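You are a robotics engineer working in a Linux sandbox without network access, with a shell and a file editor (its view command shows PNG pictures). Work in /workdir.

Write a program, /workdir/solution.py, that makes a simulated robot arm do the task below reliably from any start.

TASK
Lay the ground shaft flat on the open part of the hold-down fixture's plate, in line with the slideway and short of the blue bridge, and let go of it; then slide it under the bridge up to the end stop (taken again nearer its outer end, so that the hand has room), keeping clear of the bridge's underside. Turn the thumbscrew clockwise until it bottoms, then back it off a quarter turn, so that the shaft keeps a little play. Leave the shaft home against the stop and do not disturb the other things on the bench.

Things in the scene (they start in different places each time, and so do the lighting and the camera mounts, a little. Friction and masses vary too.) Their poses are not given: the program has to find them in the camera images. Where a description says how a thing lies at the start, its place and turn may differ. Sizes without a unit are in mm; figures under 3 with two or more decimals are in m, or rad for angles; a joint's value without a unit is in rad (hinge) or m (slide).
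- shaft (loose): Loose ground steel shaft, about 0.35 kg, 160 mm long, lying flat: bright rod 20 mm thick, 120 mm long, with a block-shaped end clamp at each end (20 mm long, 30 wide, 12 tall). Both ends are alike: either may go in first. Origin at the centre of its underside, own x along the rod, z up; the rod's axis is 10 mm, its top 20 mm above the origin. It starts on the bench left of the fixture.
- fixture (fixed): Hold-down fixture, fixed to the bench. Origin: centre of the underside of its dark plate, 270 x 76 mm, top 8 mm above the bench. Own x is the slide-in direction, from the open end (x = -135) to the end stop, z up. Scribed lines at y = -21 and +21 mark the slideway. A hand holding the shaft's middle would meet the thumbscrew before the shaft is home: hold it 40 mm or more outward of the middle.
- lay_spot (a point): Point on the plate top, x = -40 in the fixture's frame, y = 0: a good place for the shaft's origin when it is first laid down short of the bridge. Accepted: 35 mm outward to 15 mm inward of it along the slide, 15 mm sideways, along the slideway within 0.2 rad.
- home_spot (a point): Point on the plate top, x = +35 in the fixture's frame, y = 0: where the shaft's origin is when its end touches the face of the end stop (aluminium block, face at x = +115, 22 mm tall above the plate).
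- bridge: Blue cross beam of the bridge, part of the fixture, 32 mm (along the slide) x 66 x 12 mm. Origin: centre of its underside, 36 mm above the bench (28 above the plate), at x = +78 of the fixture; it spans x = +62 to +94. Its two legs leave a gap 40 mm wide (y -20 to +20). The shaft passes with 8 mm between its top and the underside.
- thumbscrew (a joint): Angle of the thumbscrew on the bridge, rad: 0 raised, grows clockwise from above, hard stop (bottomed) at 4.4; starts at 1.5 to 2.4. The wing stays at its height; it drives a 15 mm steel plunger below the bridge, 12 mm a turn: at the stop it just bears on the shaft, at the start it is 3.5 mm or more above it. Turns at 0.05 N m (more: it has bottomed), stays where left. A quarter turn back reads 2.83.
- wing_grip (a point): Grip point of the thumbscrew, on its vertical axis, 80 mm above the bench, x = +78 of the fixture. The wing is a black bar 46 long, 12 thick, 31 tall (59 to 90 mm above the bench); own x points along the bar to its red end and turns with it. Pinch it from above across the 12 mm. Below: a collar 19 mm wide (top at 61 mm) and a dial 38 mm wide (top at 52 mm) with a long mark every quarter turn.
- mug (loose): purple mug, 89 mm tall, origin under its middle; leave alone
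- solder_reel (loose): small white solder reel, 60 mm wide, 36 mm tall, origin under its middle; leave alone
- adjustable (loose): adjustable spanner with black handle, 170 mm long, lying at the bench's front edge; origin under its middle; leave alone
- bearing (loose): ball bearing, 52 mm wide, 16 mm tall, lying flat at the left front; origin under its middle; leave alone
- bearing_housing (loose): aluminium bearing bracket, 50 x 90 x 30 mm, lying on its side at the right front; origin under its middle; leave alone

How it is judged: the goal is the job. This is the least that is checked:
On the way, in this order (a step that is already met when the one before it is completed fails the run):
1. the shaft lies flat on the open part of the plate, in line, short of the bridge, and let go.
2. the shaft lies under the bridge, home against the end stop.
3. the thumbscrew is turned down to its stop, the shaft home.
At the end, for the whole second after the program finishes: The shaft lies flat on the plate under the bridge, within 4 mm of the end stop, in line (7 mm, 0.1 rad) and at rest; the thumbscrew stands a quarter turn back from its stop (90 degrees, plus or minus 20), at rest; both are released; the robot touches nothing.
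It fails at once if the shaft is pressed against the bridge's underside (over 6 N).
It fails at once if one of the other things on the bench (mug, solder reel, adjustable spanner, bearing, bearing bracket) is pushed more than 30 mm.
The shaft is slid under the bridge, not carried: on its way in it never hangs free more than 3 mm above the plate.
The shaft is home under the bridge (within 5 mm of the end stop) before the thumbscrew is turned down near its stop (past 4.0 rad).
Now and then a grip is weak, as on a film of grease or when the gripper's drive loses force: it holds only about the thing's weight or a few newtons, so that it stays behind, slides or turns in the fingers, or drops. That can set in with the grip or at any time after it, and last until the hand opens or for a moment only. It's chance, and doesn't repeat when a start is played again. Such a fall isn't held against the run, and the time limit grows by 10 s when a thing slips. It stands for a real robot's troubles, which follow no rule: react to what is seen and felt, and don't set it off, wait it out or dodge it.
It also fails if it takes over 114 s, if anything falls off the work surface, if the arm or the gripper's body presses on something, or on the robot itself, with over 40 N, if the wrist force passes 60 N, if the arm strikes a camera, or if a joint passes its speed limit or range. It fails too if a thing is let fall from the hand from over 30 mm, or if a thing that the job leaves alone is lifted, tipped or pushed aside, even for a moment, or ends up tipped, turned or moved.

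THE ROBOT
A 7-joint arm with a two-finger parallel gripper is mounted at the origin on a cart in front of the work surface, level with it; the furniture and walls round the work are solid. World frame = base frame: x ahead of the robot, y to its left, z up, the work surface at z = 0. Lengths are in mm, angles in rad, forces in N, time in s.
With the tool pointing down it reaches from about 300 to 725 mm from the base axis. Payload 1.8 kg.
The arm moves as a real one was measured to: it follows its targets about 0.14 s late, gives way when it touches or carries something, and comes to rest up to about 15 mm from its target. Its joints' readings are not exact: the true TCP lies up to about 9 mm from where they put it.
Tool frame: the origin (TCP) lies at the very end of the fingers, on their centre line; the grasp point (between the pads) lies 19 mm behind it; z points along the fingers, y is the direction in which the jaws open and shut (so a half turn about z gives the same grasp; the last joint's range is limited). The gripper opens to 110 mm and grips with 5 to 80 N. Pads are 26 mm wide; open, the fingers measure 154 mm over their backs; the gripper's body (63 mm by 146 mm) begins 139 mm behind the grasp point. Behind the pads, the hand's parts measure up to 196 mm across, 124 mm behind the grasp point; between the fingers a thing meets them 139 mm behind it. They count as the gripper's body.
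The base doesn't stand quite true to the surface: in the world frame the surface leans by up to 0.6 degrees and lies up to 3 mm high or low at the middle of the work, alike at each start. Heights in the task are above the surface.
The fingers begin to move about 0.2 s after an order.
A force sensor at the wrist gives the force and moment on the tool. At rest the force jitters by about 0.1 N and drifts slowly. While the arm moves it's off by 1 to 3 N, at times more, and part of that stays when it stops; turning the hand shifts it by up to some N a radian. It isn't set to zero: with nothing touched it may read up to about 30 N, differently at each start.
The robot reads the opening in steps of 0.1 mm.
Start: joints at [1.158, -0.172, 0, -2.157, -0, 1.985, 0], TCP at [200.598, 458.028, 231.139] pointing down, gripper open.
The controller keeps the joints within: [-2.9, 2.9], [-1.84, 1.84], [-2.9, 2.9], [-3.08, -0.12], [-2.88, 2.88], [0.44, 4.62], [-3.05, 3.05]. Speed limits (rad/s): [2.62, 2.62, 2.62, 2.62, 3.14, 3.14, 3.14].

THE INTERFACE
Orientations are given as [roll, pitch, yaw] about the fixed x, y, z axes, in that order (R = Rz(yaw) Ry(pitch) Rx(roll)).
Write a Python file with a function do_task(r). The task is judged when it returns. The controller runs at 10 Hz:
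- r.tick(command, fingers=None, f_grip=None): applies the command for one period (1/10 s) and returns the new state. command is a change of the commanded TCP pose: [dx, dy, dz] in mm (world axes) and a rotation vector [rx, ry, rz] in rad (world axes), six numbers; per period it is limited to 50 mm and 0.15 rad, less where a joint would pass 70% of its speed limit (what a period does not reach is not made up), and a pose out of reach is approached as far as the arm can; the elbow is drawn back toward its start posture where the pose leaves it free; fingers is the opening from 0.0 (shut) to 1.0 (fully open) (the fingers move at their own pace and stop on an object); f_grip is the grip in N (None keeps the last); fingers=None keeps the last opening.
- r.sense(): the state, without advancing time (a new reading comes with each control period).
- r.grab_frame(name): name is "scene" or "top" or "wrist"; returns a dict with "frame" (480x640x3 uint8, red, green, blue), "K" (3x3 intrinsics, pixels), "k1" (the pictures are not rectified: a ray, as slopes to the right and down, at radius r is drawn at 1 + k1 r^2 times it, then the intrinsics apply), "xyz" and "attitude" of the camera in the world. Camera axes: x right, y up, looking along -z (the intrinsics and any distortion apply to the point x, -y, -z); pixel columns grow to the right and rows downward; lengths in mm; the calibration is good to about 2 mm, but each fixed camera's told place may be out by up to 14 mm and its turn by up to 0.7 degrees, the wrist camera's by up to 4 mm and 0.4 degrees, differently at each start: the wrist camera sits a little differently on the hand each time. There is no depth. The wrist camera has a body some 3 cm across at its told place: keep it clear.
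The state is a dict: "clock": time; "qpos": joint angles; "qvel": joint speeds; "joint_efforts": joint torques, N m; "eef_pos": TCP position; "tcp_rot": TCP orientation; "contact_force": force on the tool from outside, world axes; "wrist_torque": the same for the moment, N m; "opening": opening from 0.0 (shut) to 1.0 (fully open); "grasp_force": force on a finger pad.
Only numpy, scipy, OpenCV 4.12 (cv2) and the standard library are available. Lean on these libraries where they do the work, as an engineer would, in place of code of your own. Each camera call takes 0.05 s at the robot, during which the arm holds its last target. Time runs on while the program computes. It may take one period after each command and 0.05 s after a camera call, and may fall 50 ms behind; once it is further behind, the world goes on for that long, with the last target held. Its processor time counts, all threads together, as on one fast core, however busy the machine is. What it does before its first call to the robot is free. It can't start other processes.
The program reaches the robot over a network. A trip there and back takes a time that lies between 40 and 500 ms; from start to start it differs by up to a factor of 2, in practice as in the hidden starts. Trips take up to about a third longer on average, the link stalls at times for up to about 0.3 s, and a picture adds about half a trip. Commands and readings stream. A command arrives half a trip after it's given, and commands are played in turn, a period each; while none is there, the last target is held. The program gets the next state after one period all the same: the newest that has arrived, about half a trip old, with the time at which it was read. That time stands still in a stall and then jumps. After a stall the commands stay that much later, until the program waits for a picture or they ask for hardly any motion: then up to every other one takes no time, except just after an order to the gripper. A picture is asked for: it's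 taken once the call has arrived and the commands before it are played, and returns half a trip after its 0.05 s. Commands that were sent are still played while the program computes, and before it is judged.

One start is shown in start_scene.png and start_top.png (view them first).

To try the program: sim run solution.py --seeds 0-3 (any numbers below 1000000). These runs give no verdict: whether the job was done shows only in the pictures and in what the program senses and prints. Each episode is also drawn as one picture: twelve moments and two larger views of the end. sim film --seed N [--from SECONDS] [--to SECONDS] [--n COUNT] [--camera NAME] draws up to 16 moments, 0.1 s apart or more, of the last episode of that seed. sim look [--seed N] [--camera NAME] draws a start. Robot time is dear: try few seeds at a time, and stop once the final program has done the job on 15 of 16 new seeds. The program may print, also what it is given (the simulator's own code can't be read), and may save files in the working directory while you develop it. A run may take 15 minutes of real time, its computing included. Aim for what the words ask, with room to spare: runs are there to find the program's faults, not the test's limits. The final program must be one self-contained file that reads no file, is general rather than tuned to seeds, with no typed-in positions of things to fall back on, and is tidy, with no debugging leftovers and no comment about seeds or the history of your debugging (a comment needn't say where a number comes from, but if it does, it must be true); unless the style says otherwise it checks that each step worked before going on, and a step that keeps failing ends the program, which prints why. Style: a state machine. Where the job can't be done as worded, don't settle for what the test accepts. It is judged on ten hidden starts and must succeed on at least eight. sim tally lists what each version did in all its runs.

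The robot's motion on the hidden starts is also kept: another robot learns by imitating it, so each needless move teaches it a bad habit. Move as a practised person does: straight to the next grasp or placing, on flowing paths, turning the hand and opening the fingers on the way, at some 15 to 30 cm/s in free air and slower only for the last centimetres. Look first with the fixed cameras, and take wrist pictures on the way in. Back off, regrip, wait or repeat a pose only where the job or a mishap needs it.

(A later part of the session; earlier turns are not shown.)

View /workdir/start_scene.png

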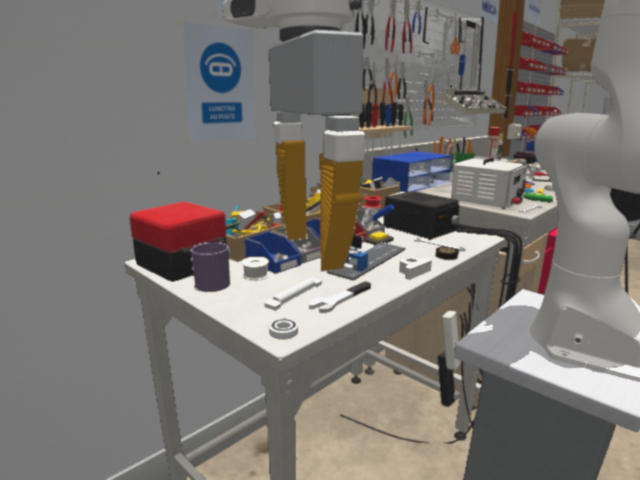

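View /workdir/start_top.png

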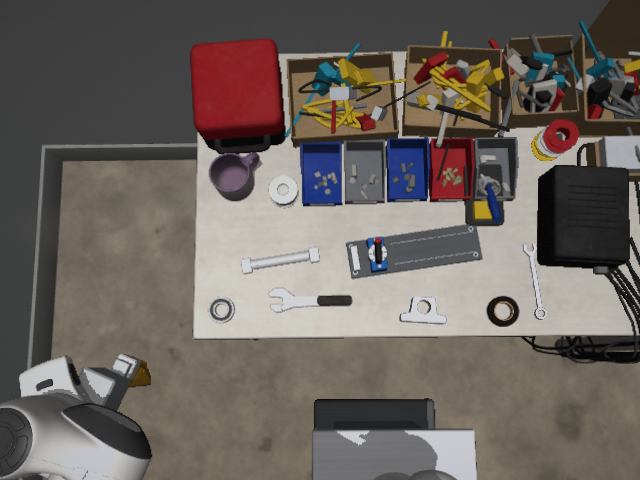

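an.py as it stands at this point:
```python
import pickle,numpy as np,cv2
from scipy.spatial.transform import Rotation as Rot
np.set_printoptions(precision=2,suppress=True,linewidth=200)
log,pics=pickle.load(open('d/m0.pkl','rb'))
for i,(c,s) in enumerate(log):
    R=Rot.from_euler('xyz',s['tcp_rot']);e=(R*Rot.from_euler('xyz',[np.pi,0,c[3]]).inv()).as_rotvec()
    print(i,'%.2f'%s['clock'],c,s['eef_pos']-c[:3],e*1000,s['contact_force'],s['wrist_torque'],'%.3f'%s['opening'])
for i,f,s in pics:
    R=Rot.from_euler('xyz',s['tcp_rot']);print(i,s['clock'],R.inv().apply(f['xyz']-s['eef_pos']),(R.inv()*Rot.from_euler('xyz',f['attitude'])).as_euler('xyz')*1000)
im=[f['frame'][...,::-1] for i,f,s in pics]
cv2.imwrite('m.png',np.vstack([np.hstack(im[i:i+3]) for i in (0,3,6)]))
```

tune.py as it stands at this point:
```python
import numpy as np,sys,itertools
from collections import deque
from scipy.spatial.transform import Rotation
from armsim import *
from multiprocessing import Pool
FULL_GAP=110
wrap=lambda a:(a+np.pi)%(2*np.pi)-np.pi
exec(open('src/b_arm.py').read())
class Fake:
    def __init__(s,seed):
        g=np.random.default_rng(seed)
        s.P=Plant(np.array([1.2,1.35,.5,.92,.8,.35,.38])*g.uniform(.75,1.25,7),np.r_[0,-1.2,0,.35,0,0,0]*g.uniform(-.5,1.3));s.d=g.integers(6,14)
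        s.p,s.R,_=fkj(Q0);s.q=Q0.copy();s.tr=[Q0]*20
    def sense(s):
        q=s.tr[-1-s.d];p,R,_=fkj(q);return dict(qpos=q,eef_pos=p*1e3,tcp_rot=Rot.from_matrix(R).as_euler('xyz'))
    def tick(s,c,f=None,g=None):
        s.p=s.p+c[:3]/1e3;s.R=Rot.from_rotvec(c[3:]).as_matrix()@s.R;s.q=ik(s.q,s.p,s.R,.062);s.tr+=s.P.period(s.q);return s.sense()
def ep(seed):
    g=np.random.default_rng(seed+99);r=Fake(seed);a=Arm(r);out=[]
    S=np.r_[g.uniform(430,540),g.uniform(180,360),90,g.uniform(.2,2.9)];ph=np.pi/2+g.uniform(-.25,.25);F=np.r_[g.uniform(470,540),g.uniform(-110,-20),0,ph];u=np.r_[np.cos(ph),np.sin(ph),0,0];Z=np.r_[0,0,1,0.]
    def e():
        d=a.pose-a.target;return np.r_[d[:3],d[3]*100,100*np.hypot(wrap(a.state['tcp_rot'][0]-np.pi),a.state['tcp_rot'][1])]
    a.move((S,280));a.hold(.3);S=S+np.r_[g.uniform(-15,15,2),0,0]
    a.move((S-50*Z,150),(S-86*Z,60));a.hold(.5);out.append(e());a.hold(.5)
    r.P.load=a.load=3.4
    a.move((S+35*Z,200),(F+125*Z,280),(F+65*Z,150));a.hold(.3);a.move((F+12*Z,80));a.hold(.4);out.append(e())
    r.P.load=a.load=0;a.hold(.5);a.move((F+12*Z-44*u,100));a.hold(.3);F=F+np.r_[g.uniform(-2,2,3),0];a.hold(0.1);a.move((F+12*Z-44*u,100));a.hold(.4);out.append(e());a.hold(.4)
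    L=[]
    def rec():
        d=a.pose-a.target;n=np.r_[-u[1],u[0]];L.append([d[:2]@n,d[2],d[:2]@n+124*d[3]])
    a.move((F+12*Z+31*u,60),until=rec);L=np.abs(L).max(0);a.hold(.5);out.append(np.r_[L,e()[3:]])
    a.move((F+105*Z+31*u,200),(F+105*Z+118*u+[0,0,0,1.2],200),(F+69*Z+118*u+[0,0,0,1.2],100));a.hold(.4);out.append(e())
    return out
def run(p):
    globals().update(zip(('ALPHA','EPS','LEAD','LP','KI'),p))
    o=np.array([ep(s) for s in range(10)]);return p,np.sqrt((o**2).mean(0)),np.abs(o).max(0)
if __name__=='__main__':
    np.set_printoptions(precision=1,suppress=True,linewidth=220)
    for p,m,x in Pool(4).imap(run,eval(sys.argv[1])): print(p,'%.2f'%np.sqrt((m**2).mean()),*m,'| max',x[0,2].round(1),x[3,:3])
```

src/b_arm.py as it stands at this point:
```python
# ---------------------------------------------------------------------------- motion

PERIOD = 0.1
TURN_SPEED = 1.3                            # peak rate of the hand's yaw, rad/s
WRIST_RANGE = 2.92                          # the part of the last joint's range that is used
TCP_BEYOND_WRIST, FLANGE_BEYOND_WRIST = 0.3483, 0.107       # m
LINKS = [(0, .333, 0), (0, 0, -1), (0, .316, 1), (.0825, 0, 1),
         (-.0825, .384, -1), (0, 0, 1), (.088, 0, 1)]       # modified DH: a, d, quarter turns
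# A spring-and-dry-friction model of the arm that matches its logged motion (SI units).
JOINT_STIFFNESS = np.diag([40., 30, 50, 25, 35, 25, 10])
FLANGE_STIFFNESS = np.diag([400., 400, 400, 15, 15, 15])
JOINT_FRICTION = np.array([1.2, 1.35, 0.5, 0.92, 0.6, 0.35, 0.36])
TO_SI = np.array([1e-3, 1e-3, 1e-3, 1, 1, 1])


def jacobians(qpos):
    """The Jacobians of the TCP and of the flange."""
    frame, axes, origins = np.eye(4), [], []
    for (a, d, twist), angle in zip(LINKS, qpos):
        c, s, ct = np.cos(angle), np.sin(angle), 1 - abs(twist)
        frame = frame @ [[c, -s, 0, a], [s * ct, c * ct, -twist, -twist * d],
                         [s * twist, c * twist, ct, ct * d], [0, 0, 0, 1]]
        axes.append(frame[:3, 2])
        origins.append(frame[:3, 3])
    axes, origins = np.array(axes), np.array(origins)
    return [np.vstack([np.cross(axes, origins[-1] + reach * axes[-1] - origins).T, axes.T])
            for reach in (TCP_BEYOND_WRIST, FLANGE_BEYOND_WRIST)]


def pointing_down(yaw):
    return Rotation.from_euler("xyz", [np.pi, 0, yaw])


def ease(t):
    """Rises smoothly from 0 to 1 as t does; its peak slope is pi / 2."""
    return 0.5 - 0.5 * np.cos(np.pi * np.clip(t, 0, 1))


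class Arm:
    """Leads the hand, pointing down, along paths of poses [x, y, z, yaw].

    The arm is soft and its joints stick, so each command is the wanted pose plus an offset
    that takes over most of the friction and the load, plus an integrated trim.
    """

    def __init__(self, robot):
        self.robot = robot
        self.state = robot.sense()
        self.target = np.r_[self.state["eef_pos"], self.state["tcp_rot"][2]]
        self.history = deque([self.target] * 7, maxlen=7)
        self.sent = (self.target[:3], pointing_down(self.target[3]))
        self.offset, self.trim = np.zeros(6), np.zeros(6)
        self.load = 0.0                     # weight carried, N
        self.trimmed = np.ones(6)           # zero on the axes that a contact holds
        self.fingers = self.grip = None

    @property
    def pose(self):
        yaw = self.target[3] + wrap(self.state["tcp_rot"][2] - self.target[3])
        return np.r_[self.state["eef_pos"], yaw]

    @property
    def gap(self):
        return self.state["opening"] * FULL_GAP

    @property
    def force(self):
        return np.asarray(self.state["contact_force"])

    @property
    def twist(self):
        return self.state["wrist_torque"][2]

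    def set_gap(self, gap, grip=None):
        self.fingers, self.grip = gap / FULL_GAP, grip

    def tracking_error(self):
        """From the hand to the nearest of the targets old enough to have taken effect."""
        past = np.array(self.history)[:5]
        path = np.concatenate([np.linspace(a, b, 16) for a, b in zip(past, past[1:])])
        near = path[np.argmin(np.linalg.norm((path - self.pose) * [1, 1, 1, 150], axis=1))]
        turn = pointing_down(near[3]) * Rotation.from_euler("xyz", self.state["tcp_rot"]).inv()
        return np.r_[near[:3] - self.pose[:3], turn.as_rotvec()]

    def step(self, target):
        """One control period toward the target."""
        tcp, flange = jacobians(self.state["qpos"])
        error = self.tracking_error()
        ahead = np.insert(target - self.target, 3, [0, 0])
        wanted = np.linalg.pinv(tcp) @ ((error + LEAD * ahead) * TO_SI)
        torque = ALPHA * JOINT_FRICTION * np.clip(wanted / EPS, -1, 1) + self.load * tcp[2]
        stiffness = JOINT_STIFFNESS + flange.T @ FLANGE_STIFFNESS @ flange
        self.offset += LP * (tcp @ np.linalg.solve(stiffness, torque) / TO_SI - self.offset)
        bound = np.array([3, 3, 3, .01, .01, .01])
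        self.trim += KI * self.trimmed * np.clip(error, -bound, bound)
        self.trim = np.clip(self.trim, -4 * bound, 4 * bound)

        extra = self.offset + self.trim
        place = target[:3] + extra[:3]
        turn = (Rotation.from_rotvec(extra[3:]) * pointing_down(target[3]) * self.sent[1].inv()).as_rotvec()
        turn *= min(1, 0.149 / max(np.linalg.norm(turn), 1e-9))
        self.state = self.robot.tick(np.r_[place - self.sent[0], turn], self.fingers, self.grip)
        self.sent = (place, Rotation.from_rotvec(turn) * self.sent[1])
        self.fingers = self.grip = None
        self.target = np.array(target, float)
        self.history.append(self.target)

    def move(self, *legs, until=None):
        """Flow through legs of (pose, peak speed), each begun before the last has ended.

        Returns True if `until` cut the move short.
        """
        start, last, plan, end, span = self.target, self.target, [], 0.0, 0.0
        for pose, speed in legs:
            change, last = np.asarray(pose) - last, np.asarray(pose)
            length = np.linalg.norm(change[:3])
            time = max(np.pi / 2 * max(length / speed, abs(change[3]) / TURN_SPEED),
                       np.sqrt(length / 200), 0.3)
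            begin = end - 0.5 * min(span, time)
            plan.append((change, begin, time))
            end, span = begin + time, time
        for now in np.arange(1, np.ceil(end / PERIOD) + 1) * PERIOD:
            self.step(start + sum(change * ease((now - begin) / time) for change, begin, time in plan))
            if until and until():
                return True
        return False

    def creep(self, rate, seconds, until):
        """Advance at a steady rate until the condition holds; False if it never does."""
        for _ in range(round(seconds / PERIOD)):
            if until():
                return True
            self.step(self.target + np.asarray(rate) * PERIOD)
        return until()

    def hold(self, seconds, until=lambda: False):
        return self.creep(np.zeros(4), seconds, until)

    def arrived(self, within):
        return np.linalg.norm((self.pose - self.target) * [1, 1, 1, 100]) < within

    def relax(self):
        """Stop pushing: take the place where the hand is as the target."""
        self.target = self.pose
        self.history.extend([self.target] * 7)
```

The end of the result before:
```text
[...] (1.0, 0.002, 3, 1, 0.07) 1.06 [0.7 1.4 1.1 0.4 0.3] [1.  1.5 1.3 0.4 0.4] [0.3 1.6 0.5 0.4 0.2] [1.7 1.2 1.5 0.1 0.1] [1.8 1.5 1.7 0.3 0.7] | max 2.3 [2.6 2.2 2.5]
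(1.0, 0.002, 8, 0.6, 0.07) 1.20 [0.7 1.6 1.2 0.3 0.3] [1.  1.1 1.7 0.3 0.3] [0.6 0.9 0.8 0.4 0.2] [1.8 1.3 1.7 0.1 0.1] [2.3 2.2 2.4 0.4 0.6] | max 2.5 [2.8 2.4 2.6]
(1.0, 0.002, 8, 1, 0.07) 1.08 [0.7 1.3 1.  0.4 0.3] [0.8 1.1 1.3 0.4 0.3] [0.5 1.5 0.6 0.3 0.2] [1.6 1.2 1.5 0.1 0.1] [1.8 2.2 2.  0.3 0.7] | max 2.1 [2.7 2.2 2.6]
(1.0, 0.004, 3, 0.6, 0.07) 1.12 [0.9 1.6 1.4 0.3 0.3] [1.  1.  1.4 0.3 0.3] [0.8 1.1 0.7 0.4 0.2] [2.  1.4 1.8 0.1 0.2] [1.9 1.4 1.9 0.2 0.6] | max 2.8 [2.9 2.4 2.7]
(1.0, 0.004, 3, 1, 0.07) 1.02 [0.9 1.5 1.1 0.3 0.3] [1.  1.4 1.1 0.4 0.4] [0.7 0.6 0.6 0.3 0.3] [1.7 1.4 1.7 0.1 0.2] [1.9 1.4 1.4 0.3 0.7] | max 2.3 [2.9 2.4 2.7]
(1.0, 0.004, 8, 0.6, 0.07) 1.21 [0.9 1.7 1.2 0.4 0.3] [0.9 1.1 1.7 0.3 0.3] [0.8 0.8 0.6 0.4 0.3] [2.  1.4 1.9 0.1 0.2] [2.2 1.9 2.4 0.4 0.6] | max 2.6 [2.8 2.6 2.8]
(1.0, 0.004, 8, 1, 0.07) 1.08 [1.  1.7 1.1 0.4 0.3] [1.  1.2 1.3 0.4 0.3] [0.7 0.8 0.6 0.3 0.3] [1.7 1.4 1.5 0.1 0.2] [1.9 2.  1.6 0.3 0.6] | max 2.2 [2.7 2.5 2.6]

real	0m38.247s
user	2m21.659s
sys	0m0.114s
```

```bash
cd /workdir; python3 - <<'E'
s=open('src/b_arm.py').read()
s=s.replace('LEAD * ahead','3 * ahead').replace('ALPHA * JOINT','0.9 * JOINT').replace('/ EPS','/ 0.003').replace('+= LP *','+= 0.8 *').replace('+= KI *','+= 0.07 *')
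open('src/b_arm.py','w').write(s)
E
cat > src/a_vis.py <<'E'
"""Lay the shaft on the fixture, slide it home under the bridge and set the thumbscrew.

A state machine (class Job) on top of a friction-compensating path follower (class Arm) and
edge-model fitting in the camera pictures (class View). Lengths in mm, angles in rad.
A thing's pose is [x, y, z, yaw, pitch, roll] of its origin; the hand's is [x, y, z, yaw].
"""
from collections import deque, namedtuple

import cv2
import numpy as np
from scipy.ndimage import gaussian_filter1d, map_coordinates
from scipy.optimize import least_squares
from scipy.spatial.transform import Rotation

FULL_GAP = 110.0
PAD_HALF_WIDTH = 13.0
ROD_THICKNESS = 20.0
SHAFT_WEIGHT = 3.4
PLATE_TOP = 8.0
LAY_X, HOME_X, SCREW_X = -40.0, 35.0, 78.0      # along the fixture
WING_THICKNESS = 12.0
SCREW_STOP = 4.4
SCREW_SET = SCREW_STOP - np.pi / 2


def wrap(angle, period=2 * np.pi):
    return (angle + period / 2) % period - period / 2


def attitude(pose):
    return Rotation.from_euler("xyz", pose[:2:-1]).as_matrix()


def to_world(pose, points):
    return np.asarray(points) @ attitude(pose).T + pose[:3]


def to_local(pose, points):
    return (np.asarray(points) - pose[:3]) @ attitude(pose)


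# ---------------------------------------------------------------------------- vision

# What shows along an edge; "inside" is to the left of its direction, seen from above.
STEP, BRIGHT_INSIDE, DARK_INSIDE, BLUE_INSIDE, BRIGHT_LINE = range(5)
Edges = namedtuple("Edges", "points tangents kinds")


def edges(lines, spacing):
    """Sample lines of (start, end, kind), keeping off their ends."""
    rows = []
    for start, end, kind in lines:
        start, span = np.array(start, float), np.subtract(end, start)
        length = np.linalg.norm(span)
        for along in np.linspace(2, length - 2, max(3, round(length / spacing))):
            rows.append((start + span * along / length, span / length, kind))
    return Edges(*map(np.array, zip(*rows)))


def rectangle(x0, x1, half_width, z, kind):
    corners = [(x0, -half_width, z), (x1, -half_width, z), (x1, half_width, z), (x0, half_width, z)]
    return [(corners[i], corners[(i + 1) % 4], kind) for i in range(4)]


def shaft_edges(eye, kind=STEP):
    """The end clamps' tops, and the rod's outline from an eye given in the shaft's frame."""
    lines = rectangle(60, 80, 15, 12, kind)[:3] + rectangle(-80, -60, 15, 12, kind)
    del lines[4]
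    bearing, distance = np.arctan2(eye[1], eye[2] - 10), np.hypot(eye[1], eye[2] - 10)
    for side in (1, -1):
        angle = bearing + side * np.arccos(10 / distance)
        y, z = 10 * np.sin(angle), 10 + 10 * np.cos(angle)
        lines.append(((54 * side, y, z), (-54 * side, y, z), kind))
    return Edges(*map(np.concatenate, zip(edges(lines[:6], 2), edges(lines[6:], 5))))


FIXTURE_EDGES = edges(rectangle(-135, 135, 38, PLATE_TOP, DARK_INSIDE)
                      + rectangle(62, 94, 33, 48, BLUE_INSIDE)
                      + [((-115, y, PLATE_TOP), (45, y, PLATE_TOP), BRIGHT_LINE) for y in (-21, 21)]
                      + [((115, 20, 30), (115, -20, 30), BRIGHT_INSIDE)], 4)


class View:
    """One picture with its camera. `hidden` marks the pixels that the hand covers."""

    def __init__(self, shot):
        self.colour = shot["frame"].astype(np.float32)
        self.grey = self.colour.mean(axis=2)
        self.blue = np.maximum(self.colour[..., 2] - self.colour[..., 0], 0)
        self.K, self.k1 = np.asarray(shot["K"]), shot["k1"]
        self.eye = np.array(shot["xyz"], float)
        self.axes = Rotation.from_euler("xyz", shot["attitude"]).as_matrix()
        self.hidden = np.zeros(self.grey.shape, np.uint8)

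    def project(self, points):
        local = (points - self.eye) @ self.axes
        slopes = local[..., :2] / local[..., 2:] * [-1, 1]
        slopes *= 1 + self.k1 * np.sum(slopes ** 2, axis=-1, keepdims=True)
        return slopes * np.diag(self.K)[:2] + self.K[:2, 2]

    def plan(self, image, centre, reach, step):
        """The image as seen from straight above on the level of `centre`: columns x, rows y."""
        ticks = np.arange(-(reach // step), reach // step + 1) * step
        x, y = np.meshgrid(ticks, ticks)
        pixels = self.project(np.dstack([x, y, 0 * x]) + centre).astype(np.float32)
        return cv2.remap(image, pixels, None, cv2.INTER_LINEAR, borderMode=cv2.BORDER_REPLICATE)

    def search(self, model, centre, reach, yaws, step):
        """The [x, y, yaw] within reach of `centre` at which a flat model's edges show best."""
        cells = np.round(model.points[:, :2] / step).astype(int)
        half = np.abs(cells).max(axis=0)
        templates = np.zeros((2, 2 * half[1] + 1, 2 * half[0] + 1), np.float32)
        np.add.at(templates, (np.abs(model.tangents[:, 0]).round().astype(int),
                              cells[:, 1] + half[1], cells[:, 0] + half[0]), 1 / len(cells))
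        span = int(reach // step)
        size = 2 * (half + span) + 1
        extent = 1.42 * reach + np.hypot(*half) * step
        plan = np.log(cv2.GaussianBlur(self.plan(self.grey, centre, extent, step), (0, 0), 0.8) + 10)
        shown = 1 - self.plan(self.hidden, centre, extent, step).astype(np.float32)
        slopes = np.dstack([cv2.Sobel(plan, -1, dx, 1 - dx, scale=1 / 8) * shown for dx in (1, 0)])
        best = (-np.inf, None)
        for yaw in yaws:
            turn = Rotation.from_euler("z", yaw).as_matrix()[:2, :2].astype(np.float32)
            warp = np.column_stack([turn, len(plan) // 2 - turn @ (half + span)])
            turned = cv2.warpAffine(slopes, warp, tuple(map(int, size)),
                                    flags=cv2.INTER_LINEAR | cv2.WARP_INVERSE_MAP)
            power = cv2.transform(turned, turn.T) ** 2
            signed = (power[..., 0] - power[..., 1]) / (power.sum(axis=2) + 0.012 ** 2)
            score = cv2.matchTemplate(signed, templates[0] - templates[1], cv2.TM_CCORR)
            _, peak, _, cell = cv2.minMaxLoc(score)
            if peak > best[0]:
                best = (peak, np.r_[centre[:2] + turn @ (np.array(cell) - span) * step, yaw])
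        return best[1]

    def find_edges(self, pixels, normals, kinds, reach):
        """For each model point: how far along its normal the edge lies, and how clear it is."""
        ticks = np.arange(-reach - 3, reach + 3.01, 0.25)
        where = (pixels[:, None] + ticks[:, None] * normals[:, None]).T[::-1]
        grey, blue = (map_coordinates(image, where, order=1, mode="nearest").T
                      for image in (self.grey, self.blue))
        rise = 4 * gaussian_filter1d(grey, 2.5, order=1)
        response = np.choose(kinds[:, None], [
            np.abs(rise), -rise, rise, -4 * gaussian_filter1d(blue, 2.5, order=1),
            -16 * gaussian_filter1d(grey, 4, order=2)]) / (grey.mean(axis=1, keepdims=True) + 10)
        peaks = (response >= np.roll(response, 1, 1)) & (response >= np.roll(response, -1, 1))
        clarity = np.clip(response, 0, None) / (np.abs(response) + 0.025) * peaks * (np.abs(ticks) <= reach)
        pick = np.argmax(clarity * np.exp(-0.5 * (ticks / reach) ** 2), axis=1)
        seen = ~map_coordinates(self.hidden, where, order=0, cval=1).any(axis=0)
        return ticks[pick], clarity[np.arange(len(pick)), pick] * seen, seen

    def fit(self, model, guess, spread, reaches=(5, 3, 2, 2)):
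        """Refine a pose known to about `spread`; also the share of visible edges that agree."""
        pose = guess
        for reach in reaches:
            pixels = self.project(to_world(pose, model.points))
            along = self.project(to_world(pose, model.points + model.tangents)) - pixels
            normals = along[:, ::-1] * [-1, 1] / np.linalg.norm(along, axis=1, keepdims=True)
            shift, clarity, seen = self.find_edges(pixels, normals, model.kinds, reach)

            def misses(trial):
                return np.sum((self.project(to_world(trial, model.points)) - pixels) * normals, axis=1) - shift

            pose = least_squares(lambda trial: np.r_[clarity * misses(trial), (trial - guess) / spread], pose,
                                 x_scale=spread, loss="cauchy", f_scale=reach / 4, max_nfev=6).x
        agree = (np.abs(misses(pose)) < 1) & (clarity > 0.25)
        return pose, agree.sum() / max(seen.sum(), len(seen) / 3)


def finger_outline(gap):
    """Each pad's end and its far side, in the tool's frame."""
    half, lines = PAD_HALF_WIDTH, []
    for y in (gap / 2, -gap / 2):
        corners = [(half, y, 0), (-half, y, 0), (-half, y, -36)][::1 if y < 0 else -1]
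        lines += [(a, b, DARK_INSIDE) for a, b in zip(corners, corners[1:])]
    return edges(lines, 1.5)


class WristCamera:
    """Wrist views, corrected for the camera's true seat, which is found from the fingertips."""

    def __init__(self, arm):
        self.arm = arm
        view = View(arm.robot.grab_frame("wrist"))
        view.grey = view.colour[..., 2]                 # the orange fingers are darkest in blue
        tool = np.r_[arm.state["eef_pos"], arm.state["tcp_rot"][::-1]]
        seen, share = view.fit(finger_outline(arm.gap), tool, np.array([8, 8, 8, .02, 1e-4, 1e-4]), (10, 5, 2, 2))
        if share < 0.5:
            seen = tool
        self.seat = to_local(seen, view.eye), attitude(seen).T @ view.axes
        self.correction = ((to_world(tool, self.seat[0]) - view.eye) @ view.axes,
                           view.axes.T @ attitude(tool) @ self.seat[1])

    def look(self):
        view = View(self.arm.robot.grab_frame("wrist"))
        self.arm.state = self.arm.robot.sense()
        view.eye += view.axes @ self.correction[0]
        view.axes = view.axes @ self.correction[1]
        for side in (1, -1):
            corners = [(x, side * (self.arm.gap / 2 + out), z) for x in (-15, 15)
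                       for out, z in ((-1, 1), (3, 1), (-1, -140), (30, -140))]
            pixels = view.project((corners - self.seat[0]) @ self.seat[1] @ view.axes.T + view.eye)
            cv2.fillConvexPoly(view.hidden, cv2.convexHull(pixels.astype(np.int32)), 1)
        view.hidden[388:] = 1                           # the gripper's body
        return view


def spot_fixture(view):
    """The fixture's rough pose in the top view: a dark plate with a blue beam near one end."""
    centre, reach, step = np.array([510.0, 0.0, PLATE_TOP]), 330, 3.0     # the work within reach
    plan = view.plan(view.colour, centre, reach, step)
    grey = plan.mean(axis=2)
    dark = (grey < 0.62 * np.percentile(grey, 80)).astype(np.float32)
    blue = (plan[..., 2] > 1.6 * plan[..., 0] + 15).astype(np.float32)
    middle, best = len(plan) // 2, (-np.inf, None)

    def mean(image, length, width):
        return cv2.blur(image, (round(length / step) | 1, round(width / step) | 1), borderType=cv2.BORDER_CONSTANT)

    for yaw in np.arange(0, 2 * np.pi, np.pi / 36):
        warp = cv2.getRotationMatrix2D((middle, middle), np.degrees(yaw), 1)
        plate, beam = (cv2.warpAffine(image, warp, dark.shape) for image in (dark, blue))
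        score = 2.5 * mean(plate, 270, 76) - 1.8 * mean(plate, 294, 100) - mean(beam, 270, 76) \
            + 0.4 * np.roll(mean(beam, 32, 66), -round(SCREW_X / step), axis=1)
        _, peak, _, cell = cv2.minMaxLoc(score)
        if peak > best[0]:
            place = (cv2.invertAffineTransform(warp) @ [*cell, 1] - middle) * step + centre[:2]
            best = (peak, np.r_[place, 0, wrap(yaw), 0, 0])
    pose, share = view.fit(FIXTURE_EDGES, best[1], np.array([10, 10, .1, .1, 1e-4, 1e-4]))
    return pose if share > 0.4 else None


def locate_fixture(view, guess, reach):
    """The fixture's pose in a wrist view, sought within `reach` of the guess; None if not seen."""
    if reach:
        flat = FIXTURE_EDGES.points[:, 2] == PLATE_TOP
        x, y, yaw = view.search(Edges(*(part[flat] for part in FIXTURE_EDGES)), guess[:3] + [0, 0, PLATE_TOP],
                                reach, guess[3] + np.linspace(-0.045, 0.045, 5), 1.5)
        guess = np.r_[x, y, guess[2], yaw, 0, 0]
    pose, share = view.fit(FIXTURE_EDGES, guess, np.array([10, 10, 10, .05, .01, .005]), (7, 4, 2, 2))
    return pose if share > 0.5 else None


def locate_shaft(view, centre, reach, yaws, step, height_spread):
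    """The shaft's pose, sought within `reach` of a place for its origin; None if not seen."""
    x, y, yaw = view.search(shaft_edges([0, 0, 1e4]), centre + [0, 0, 11], reach, yaws, step)
    guess = np.r_[x, y, centre[2], yaw, 0, 0]
    pose, share = view.fit(shaft_edges(to_local(guess, view.eye)), guess,
                           np.array([10, 10, height_spread, .1, .005, 1e-4]), (4, 3, 2, 2))
    return pose if share > 0.5 else None


def screw_angle(view, fixture):
    """The thumbscrew's angle, from where the wing's red end shows; None if it does not."""
    reach = 34
    plan = view.plan(view.colour, to_world(fixture, [SCREW_X, 0, 84]), reach, 1.0)
    rows, columns = np.nonzero(plan[..., 0] > 2.2 * plan[..., 1:].max(axis=2) + 8)
    if len(rows) < 15:
        return None
    return (fixture[3] - np.arctan2(rows.mean() - reach, columns.mean() - reach)) % (2 * np.pi)


E
cat > vt.py <<'E'
import pickle,glob,time,types
exec(open('src/a_vis.py').read())
np.set_printoptions(precision=3,suppress=True,linewidth=200)
_fit=View.fit
def fit(self,model,*a,**k):
    p,s=_fit(self,model,*a,**k);print('   fit',p,'%.2f'%s);self.__dict__.setdefault('drawn',[]).append(self.project(to_world(p,model.points)));return p,s
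View.fit=fit
def draw(v,box,z):
    x0,y0,x1,y1=box
    im=cv2.resize((255*(v.colour[y0:y1,x0:x1,::-1]/255)**.7).astype('u1'),None,fx=z,fy=z,interpolation=cv2.INTER_CUBIC)
    h=cv2.resize(v.hidden[y0:y1,x0:x1],im.shape[1::-1]);im[h>0,0]=120
    for d in getattr(v,'drawn',[]):
        for p in d: cv2.circle(im,tuple(np.round((p-[x0,y0]+.5)*z-.5).astype(int).tolist()),1,(0,255,0),-1)
    return im
def cam(f,s):
    arm=types.SimpleNamespace(state=s,gap=s['opening']*110,robot=types.SimpleNamespace(grab_frame=lambda n:f,sense=lambda:s));return arm
E
cat > t1.py <<'E'
from vt import *
f=pickle.load(open(glob.glob('d/p_*')[0],'rb'))['top'];ims=[]
for n in ['pics/look_%d.png'%i for i in range(1,7)]+['start_top.png']:
    v=View(dict(f,frame=cv2.imread(n)[...,::-1]));t=time.process_time();F=spot_fixture(v);t1=time.process_time()
    S=locate_shaft(v,np.array([500,F[1]+300,0]),170,np.arange(0,np.pi,np.pi/45),2,.1);print(n,screw_angle(v,F),t1-t,time.process_time()-t1)
    ims.append(draw(v,(170,180,520,330),2.5))
ims.append(ims[0]*0);cv2.imwrite('m.png',np.vstack([np.hstack(ims[i:i+2]) for i in (0,2,4,6)]))
log,pics=pickle.load(open('d/m0.pkl','rb'))
W=WristCamera(cam(*pics[0][1:]));print(W.correction[0],W.seat[0]);ims=[]
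for k in (1,2,3,4,5,6,7,8):
    W.arm=cam(*pics[k][1:]);v=W.look();t=time.process_time()
    if k<4: locate_shaft(v,np.array([497,203,0]),35,np.linspace(-.08,.08,7)+2.77,1,10)
    else: F=locate_fixture(v,np.array([487,-63,0,1.57,0,0]),35);print(screw_angle(v,F))
    print(k,time.process_time()-t)
    if k in(2,3,6): ims.append(draw(v,(200,0,450,420),2.5))
cv2.imwrite('m2.png',np.hstack(ims))
for i in range(7,14):
    W=WristCamera(cam(dict(pics[0][1],frame=cv2.imread('pics/look_%d.png'%i)[...,::-1]),pics[0][2]));print(W.seat[0])
E
python3 t1.py
```

View /workdir/m.png

View /workdir/m2.png

```text
   fit [488.766 -63.755   0.006   1.574   0.     -0.   ] 0.94
   fit [498.744 200.875  -0.001   2.776  -0.001   0.   ] 0.95
pics/look_1.png 1.8364352545889777 0.196881517 0.17874935800000014
   fit [526.681  49.056   0.008   1.788   0.     -0.   ] 0.90
   fit [481.943 298.261  -0.001   2.791  -0.     -0.   ] 0.96
pics/look_2.png 2.055254479095059 0.183513657 0.14308449800000012
   fit [549.261  64.306  -0.002   1.418   0.      0.   ] 0.94
   fit [498.929 321.399   0.      0.284  -0.     -0.   ] 0.75
pics/look_3.png 1.7187570180562568 0.1317389699999998 0.140314638
   fit [539.565  35.89   -0.003   1.455  -0.     -0.   ] 0.94
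   fit [469.844 367.655  -0.001   0.094   0.      0.   ] 0.81
pics/look_4.png 2.0950106891676747 0.15262930299999988 0.1729243920000001
   fit [490.424 -18.813   0.005   1.411   0.     -0.   ] 0.93
   fit [484.761 242.697   0.001   0.838  -0.     -0.   ] 0.96
pics/look_5.png 2.3067000396492667 0.16184969100000002 0.1694013110000001
   fit [527.39   61.704  -0.005   1.453   0.      0.   ] 0.89
   fit [504.907 310.393  -0.001   2.599  -0.     -0.   ] 0.84
pics/look_6.png 2.146559208763773 0.16998103900000006 0.1731120100000001
   fit [533.602 -53.956   0.003   1.72    0.     -0.   ] 0.97
   fit [512.089 219.272  -0.001   1.736   0.     -0.   ] 0.91
start_top.png 1.5884670843867248 0.16450036499999987 0.17855773799999985
   fit [201.348 464.147 236.352   1.199   0.     -3.141] 0.55
[ 4.826 -4.593 -6.453] [  60.722    4.074 -216.555]
   fit [507.905 207.856  -2.273   2.749   0.      0.   ] 0.75
1 0.07672119600000027
   fit [507.756 207.838  -2.484   2.75    0.      0.   ] 0.75
2 0.07519567099999946
   fit [507.108 207.314  -1.181   2.761   0.     -0.   ] 0.69
3 0.0423766600000004
   fit [494.802 -71.441   0.18    1.543   0.005  -0.005] 0.88
0.4831895622222486
4 0.09675256399999999
   fit [494.79  -71.455   0.372   1.543   0.006  -0.007] 0.91
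0.4899208997028768
5 0.08779915699999918
   fit [494.968 -71.674   0.012   1.543   0.01   -0.007] 0.80
0.509405984003301
6 0.08621562100000002
   fit [496.59  -61.47    0.928   1.544   0.007  -0.023] 0.90
0.4828716456159652
7 0.07453397899999992
   fit [480.973 -68.165   0.178   1.543  -0.002  -0.019] 0.87
0.5471728235054321
8 0.07932134999999985
   fit [201.091 463.452 233.738   1.226   0.     -3.141] 0.46
[  66.536   -0.75  -221.935]
   fit [203.327 461.617 236.562   1.126   0.     -3.141] 0.43
[  66.536   -0.75  -221.935]
   fit [201.928 463.492 232.406   1.189   0.     -3.141] 0.54
[  61.154    2.646 -220.5  ]
   fit [199.157 461.236 233.368   1.155   0.     -3.141] 0.43
[  66.536   -0.75  -221.935]
   fit [200.906 465.306 231.912   1.226   0.     -3.141] 0.41
[  66.536   -0.75  -221.935]
   fit [199.824 462.207 235.691   1.165   0.     -3.141] 0.52
[  63.211    2.63  -217.216]
   fit [199.037 458.514 232.621   1.16    0.     -3.141] 0.49
[  66.536   -0.75  -221.935]
```

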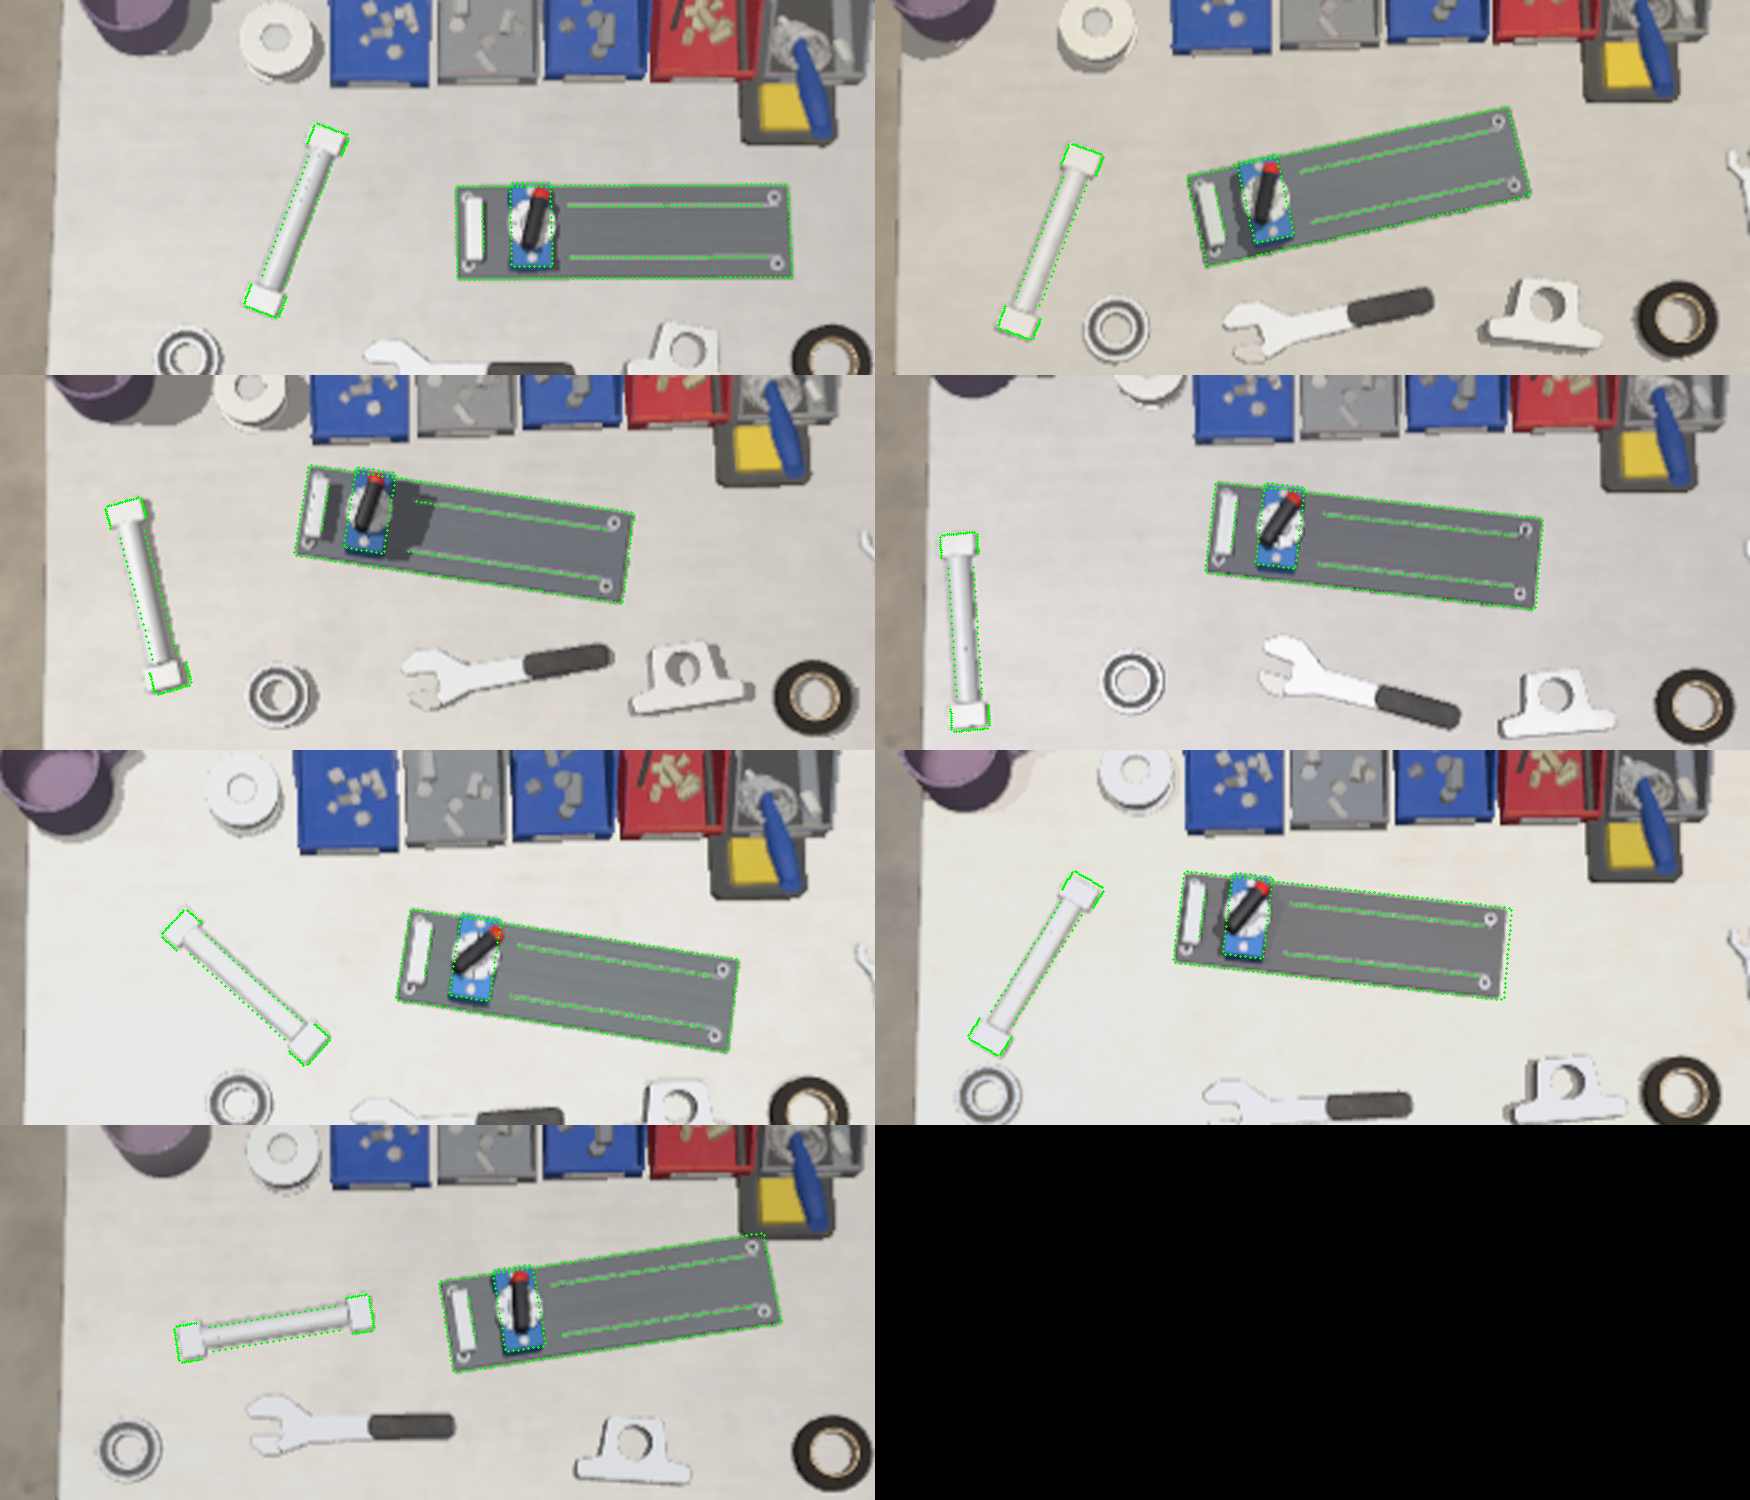

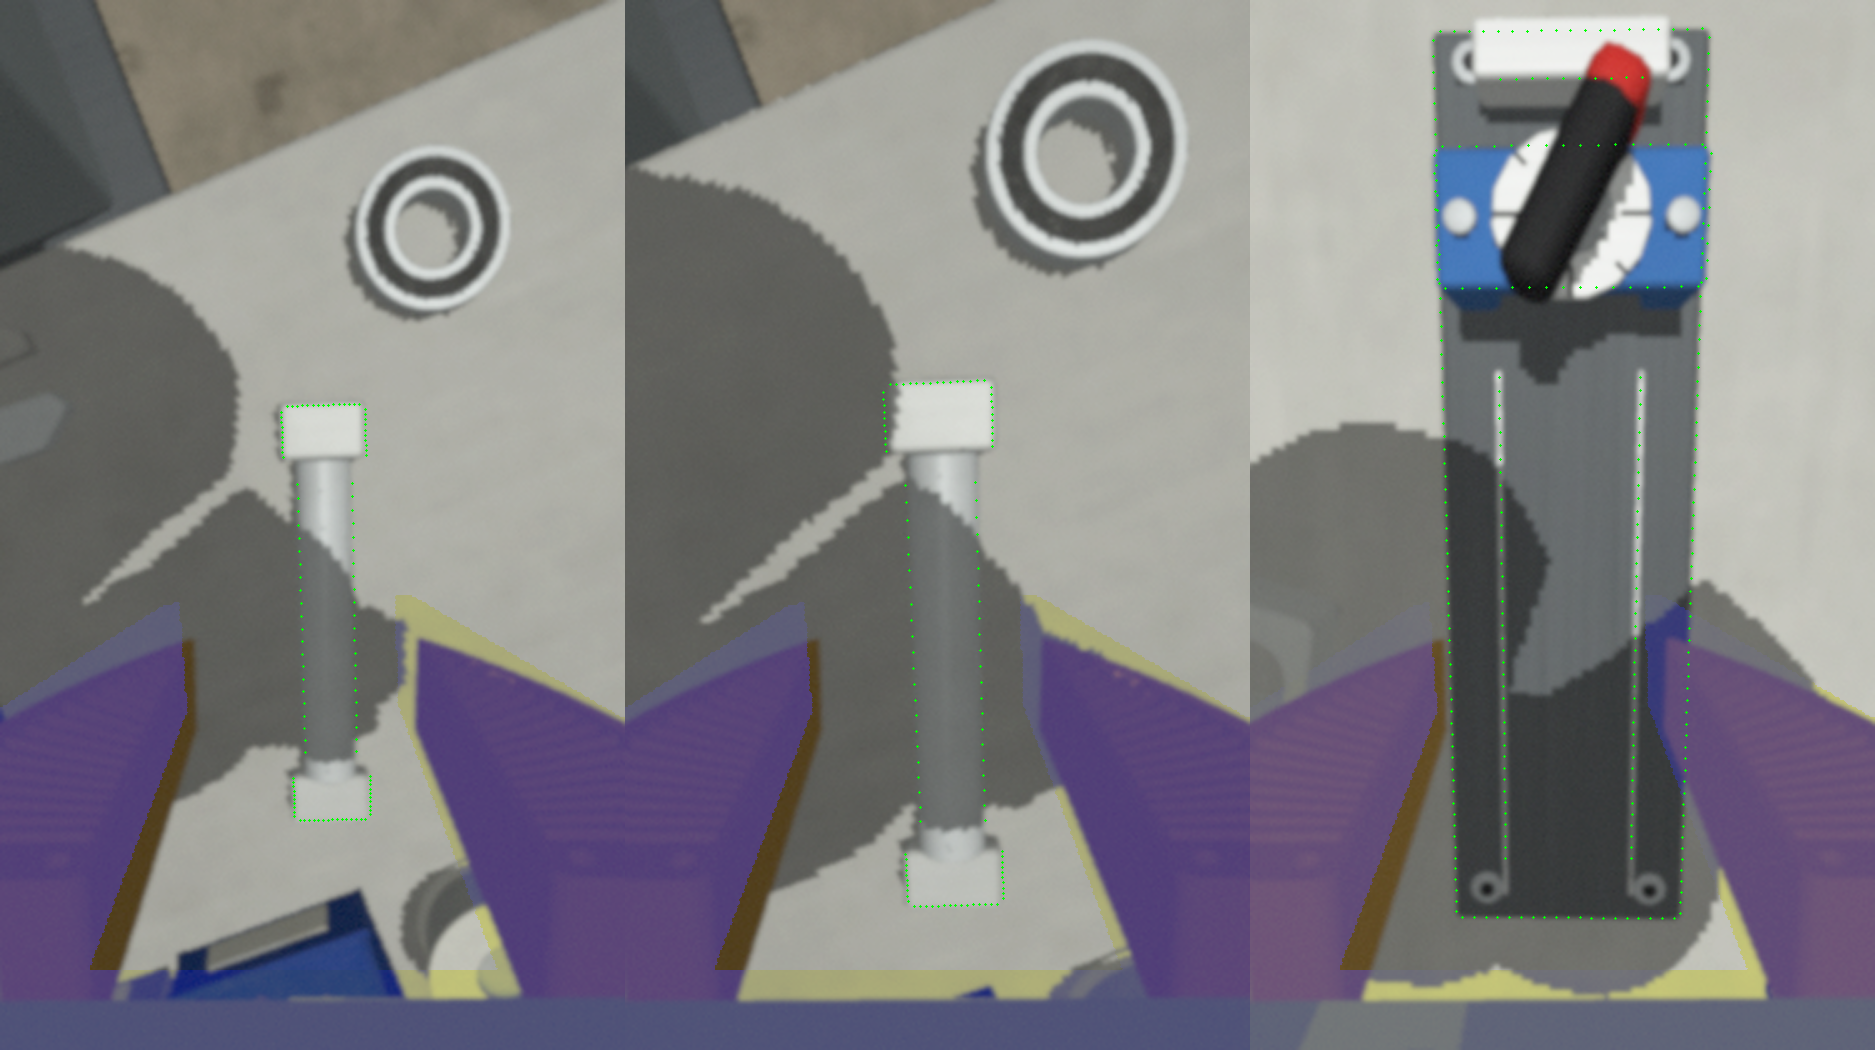

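```bash
cd /workdir; sed -i 's/\[::1 if y < 0 else -1\]/[::1 if y > 0 else -1]/' src/a_vis.py; cat >> t1.py <<'E'
ims=[]
for i in range(7,13):
    v=View(dict(pics[0][1],frame=cv2.imread('pics/look_%d.png'%i)[...,::-1]));v.grey=v.colour[...,2];s=pics[0][2]
    v.fit(finger_outline(110),np.r_[s['eef_pos'],s['tcp_rot'][::-1]], np.array([8, 8, 8, .02, 1e-4, 1e-4]), (10, 5, 2, 2));ims.append(draw(v,(205,235,440,325),4))
cv2.imwrite('m.png',np.vstack([np.hstack(ims[i:i+2]) for i in (0,2,4)]))
for k in range(9):
    W=WristCamera(cam(*pics[k][1:]));print(W.seat[0])
E
python3 t1.py | tail -n +22
```

View /workdir/m.png

```text
   fit [201.586 454.716 232.525   1.158   0.     -3.141] 0.94
[-1.711  3.102 -0.941] [  69.382   -2.46  -220.381]
   fit [497.962 208.116   1.462   2.79    0.      0.   ] 0.76
1 0.07114623299999989
   fit [498.035 207.988   1.291   2.791   0.      0.   ] 0.75
2 0.058227731999999754
   fit [497.486 207.225   2.638   2.803   0.     -0.   ] 0.68
3 0.07061748200000029
   fit [489.49  -62.85    4.05    1.584   0.006  -0.005] 0.91
0.47860310224971214
4 0.09596392600000048
   fit [489.484 -62.834   4.241   1.584   0.007  -0.004] 0.91
0.48197238301354006
5 0.09250477099999976
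   fit [489.562 -62.764   3.874   1.585   0.009  -0.005] 0.81
0.5049771683651938
6 0.09671042200000013
   fit [490.271 -62.087   4.709   1.585   0.007  -0.018] 0.87
0.4666530906193864
7 0.09159587899999977
   fit [489.845 -60.972   3.978   1.585  -0.002  -0.018] 0.80
0.5514409020148647
8 0.08751504999999948
   fit [201.571 454.973 234.361   1.162   0.     -3.141] 1.00
[  69.162   -2.028 -218.546]
   fit [198.564 456.968 234.019   1.159   0.     -3.141] 1.00
[  68.532    1.298 -218.888]
   fit [201.448 454.508 232.922   1.151   0.     -3.141] 1.00
[  69.612   -2.85  -219.984]
   fit [201.657 457.54  235.269   1.16    0.     -3.141] 1.00
[  66.771   -1.256 -217.638]
   fit [202.14  458.202 230.587   1.16    0.     -3.141] 1.00
[  65.97    -1.393 -222.319]
   fit [205.629 461.513 228.993   1.168   0.     -3.141] 0.56
[  61.565   -2.799 -223.913]
   fit [202.592 456.63  236.484   1.16    0.     -3.141] 1.00
[  67.232   -2.436 -216.423]
   fit [201.581 455.005 234.444   1.162   0.     -3.141] 1.00
   fit [198.579 457.006 234.106   1.159   0.     -3.141] 1.00
   fit [201.464 454.535 233.025   1.151   0.     -3.141] 1.00
   fit [201.673 457.569 235.37    1.16    0.     -3.141] 1.00
   fit [202.152 458.246 230.685   1.16    0.     -3.141] 1.00
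   fit [205.524 461.344 228.543   1.162   0.     -3.141] 0.55
   fit [201.586 454.716 232.525   1.158   0.     -3.141] 0.94
[  69.382   -2.46  -220.381]
   fit [494.795 197.949 102.492   2.759   0.006  -3.128] 1.00
[  69.3     -2.111 -218.559]
   fit [494.737 201.759 101.781   2.767  -0.     -3.134] 1.00
[  69.302   -2.066 -218.577]
   fit [500.036 202.916  35.426   2.769  -0.001  -3.129] 1.00
[  69.491   -1.908 -218.938]
   fit [ 491.875 -102.526  119.176    1.594   -0.011    3.139] 1.00
[  69.34    -2.101 -218.984]
   fit [ 491.794 -102.836  119.816    1.588   -0.006    3.139] 1.00
[  69.387   -2.112 -218.878]
   fit [ 487.523 -106.087   51.448    1.591    0.006   -3.131] 0.99
[  69.694   -1.785 -218.516]
   fit [498.87   14.389 121.252   2.786  -0.002  -3.136] 0.96
[  69.287   -2.381 -219.262]
   fit [493.953  10.855 121.306   0.52    0.006   3.138] 0.99
[  69.41    -1.871 -219.191]
```

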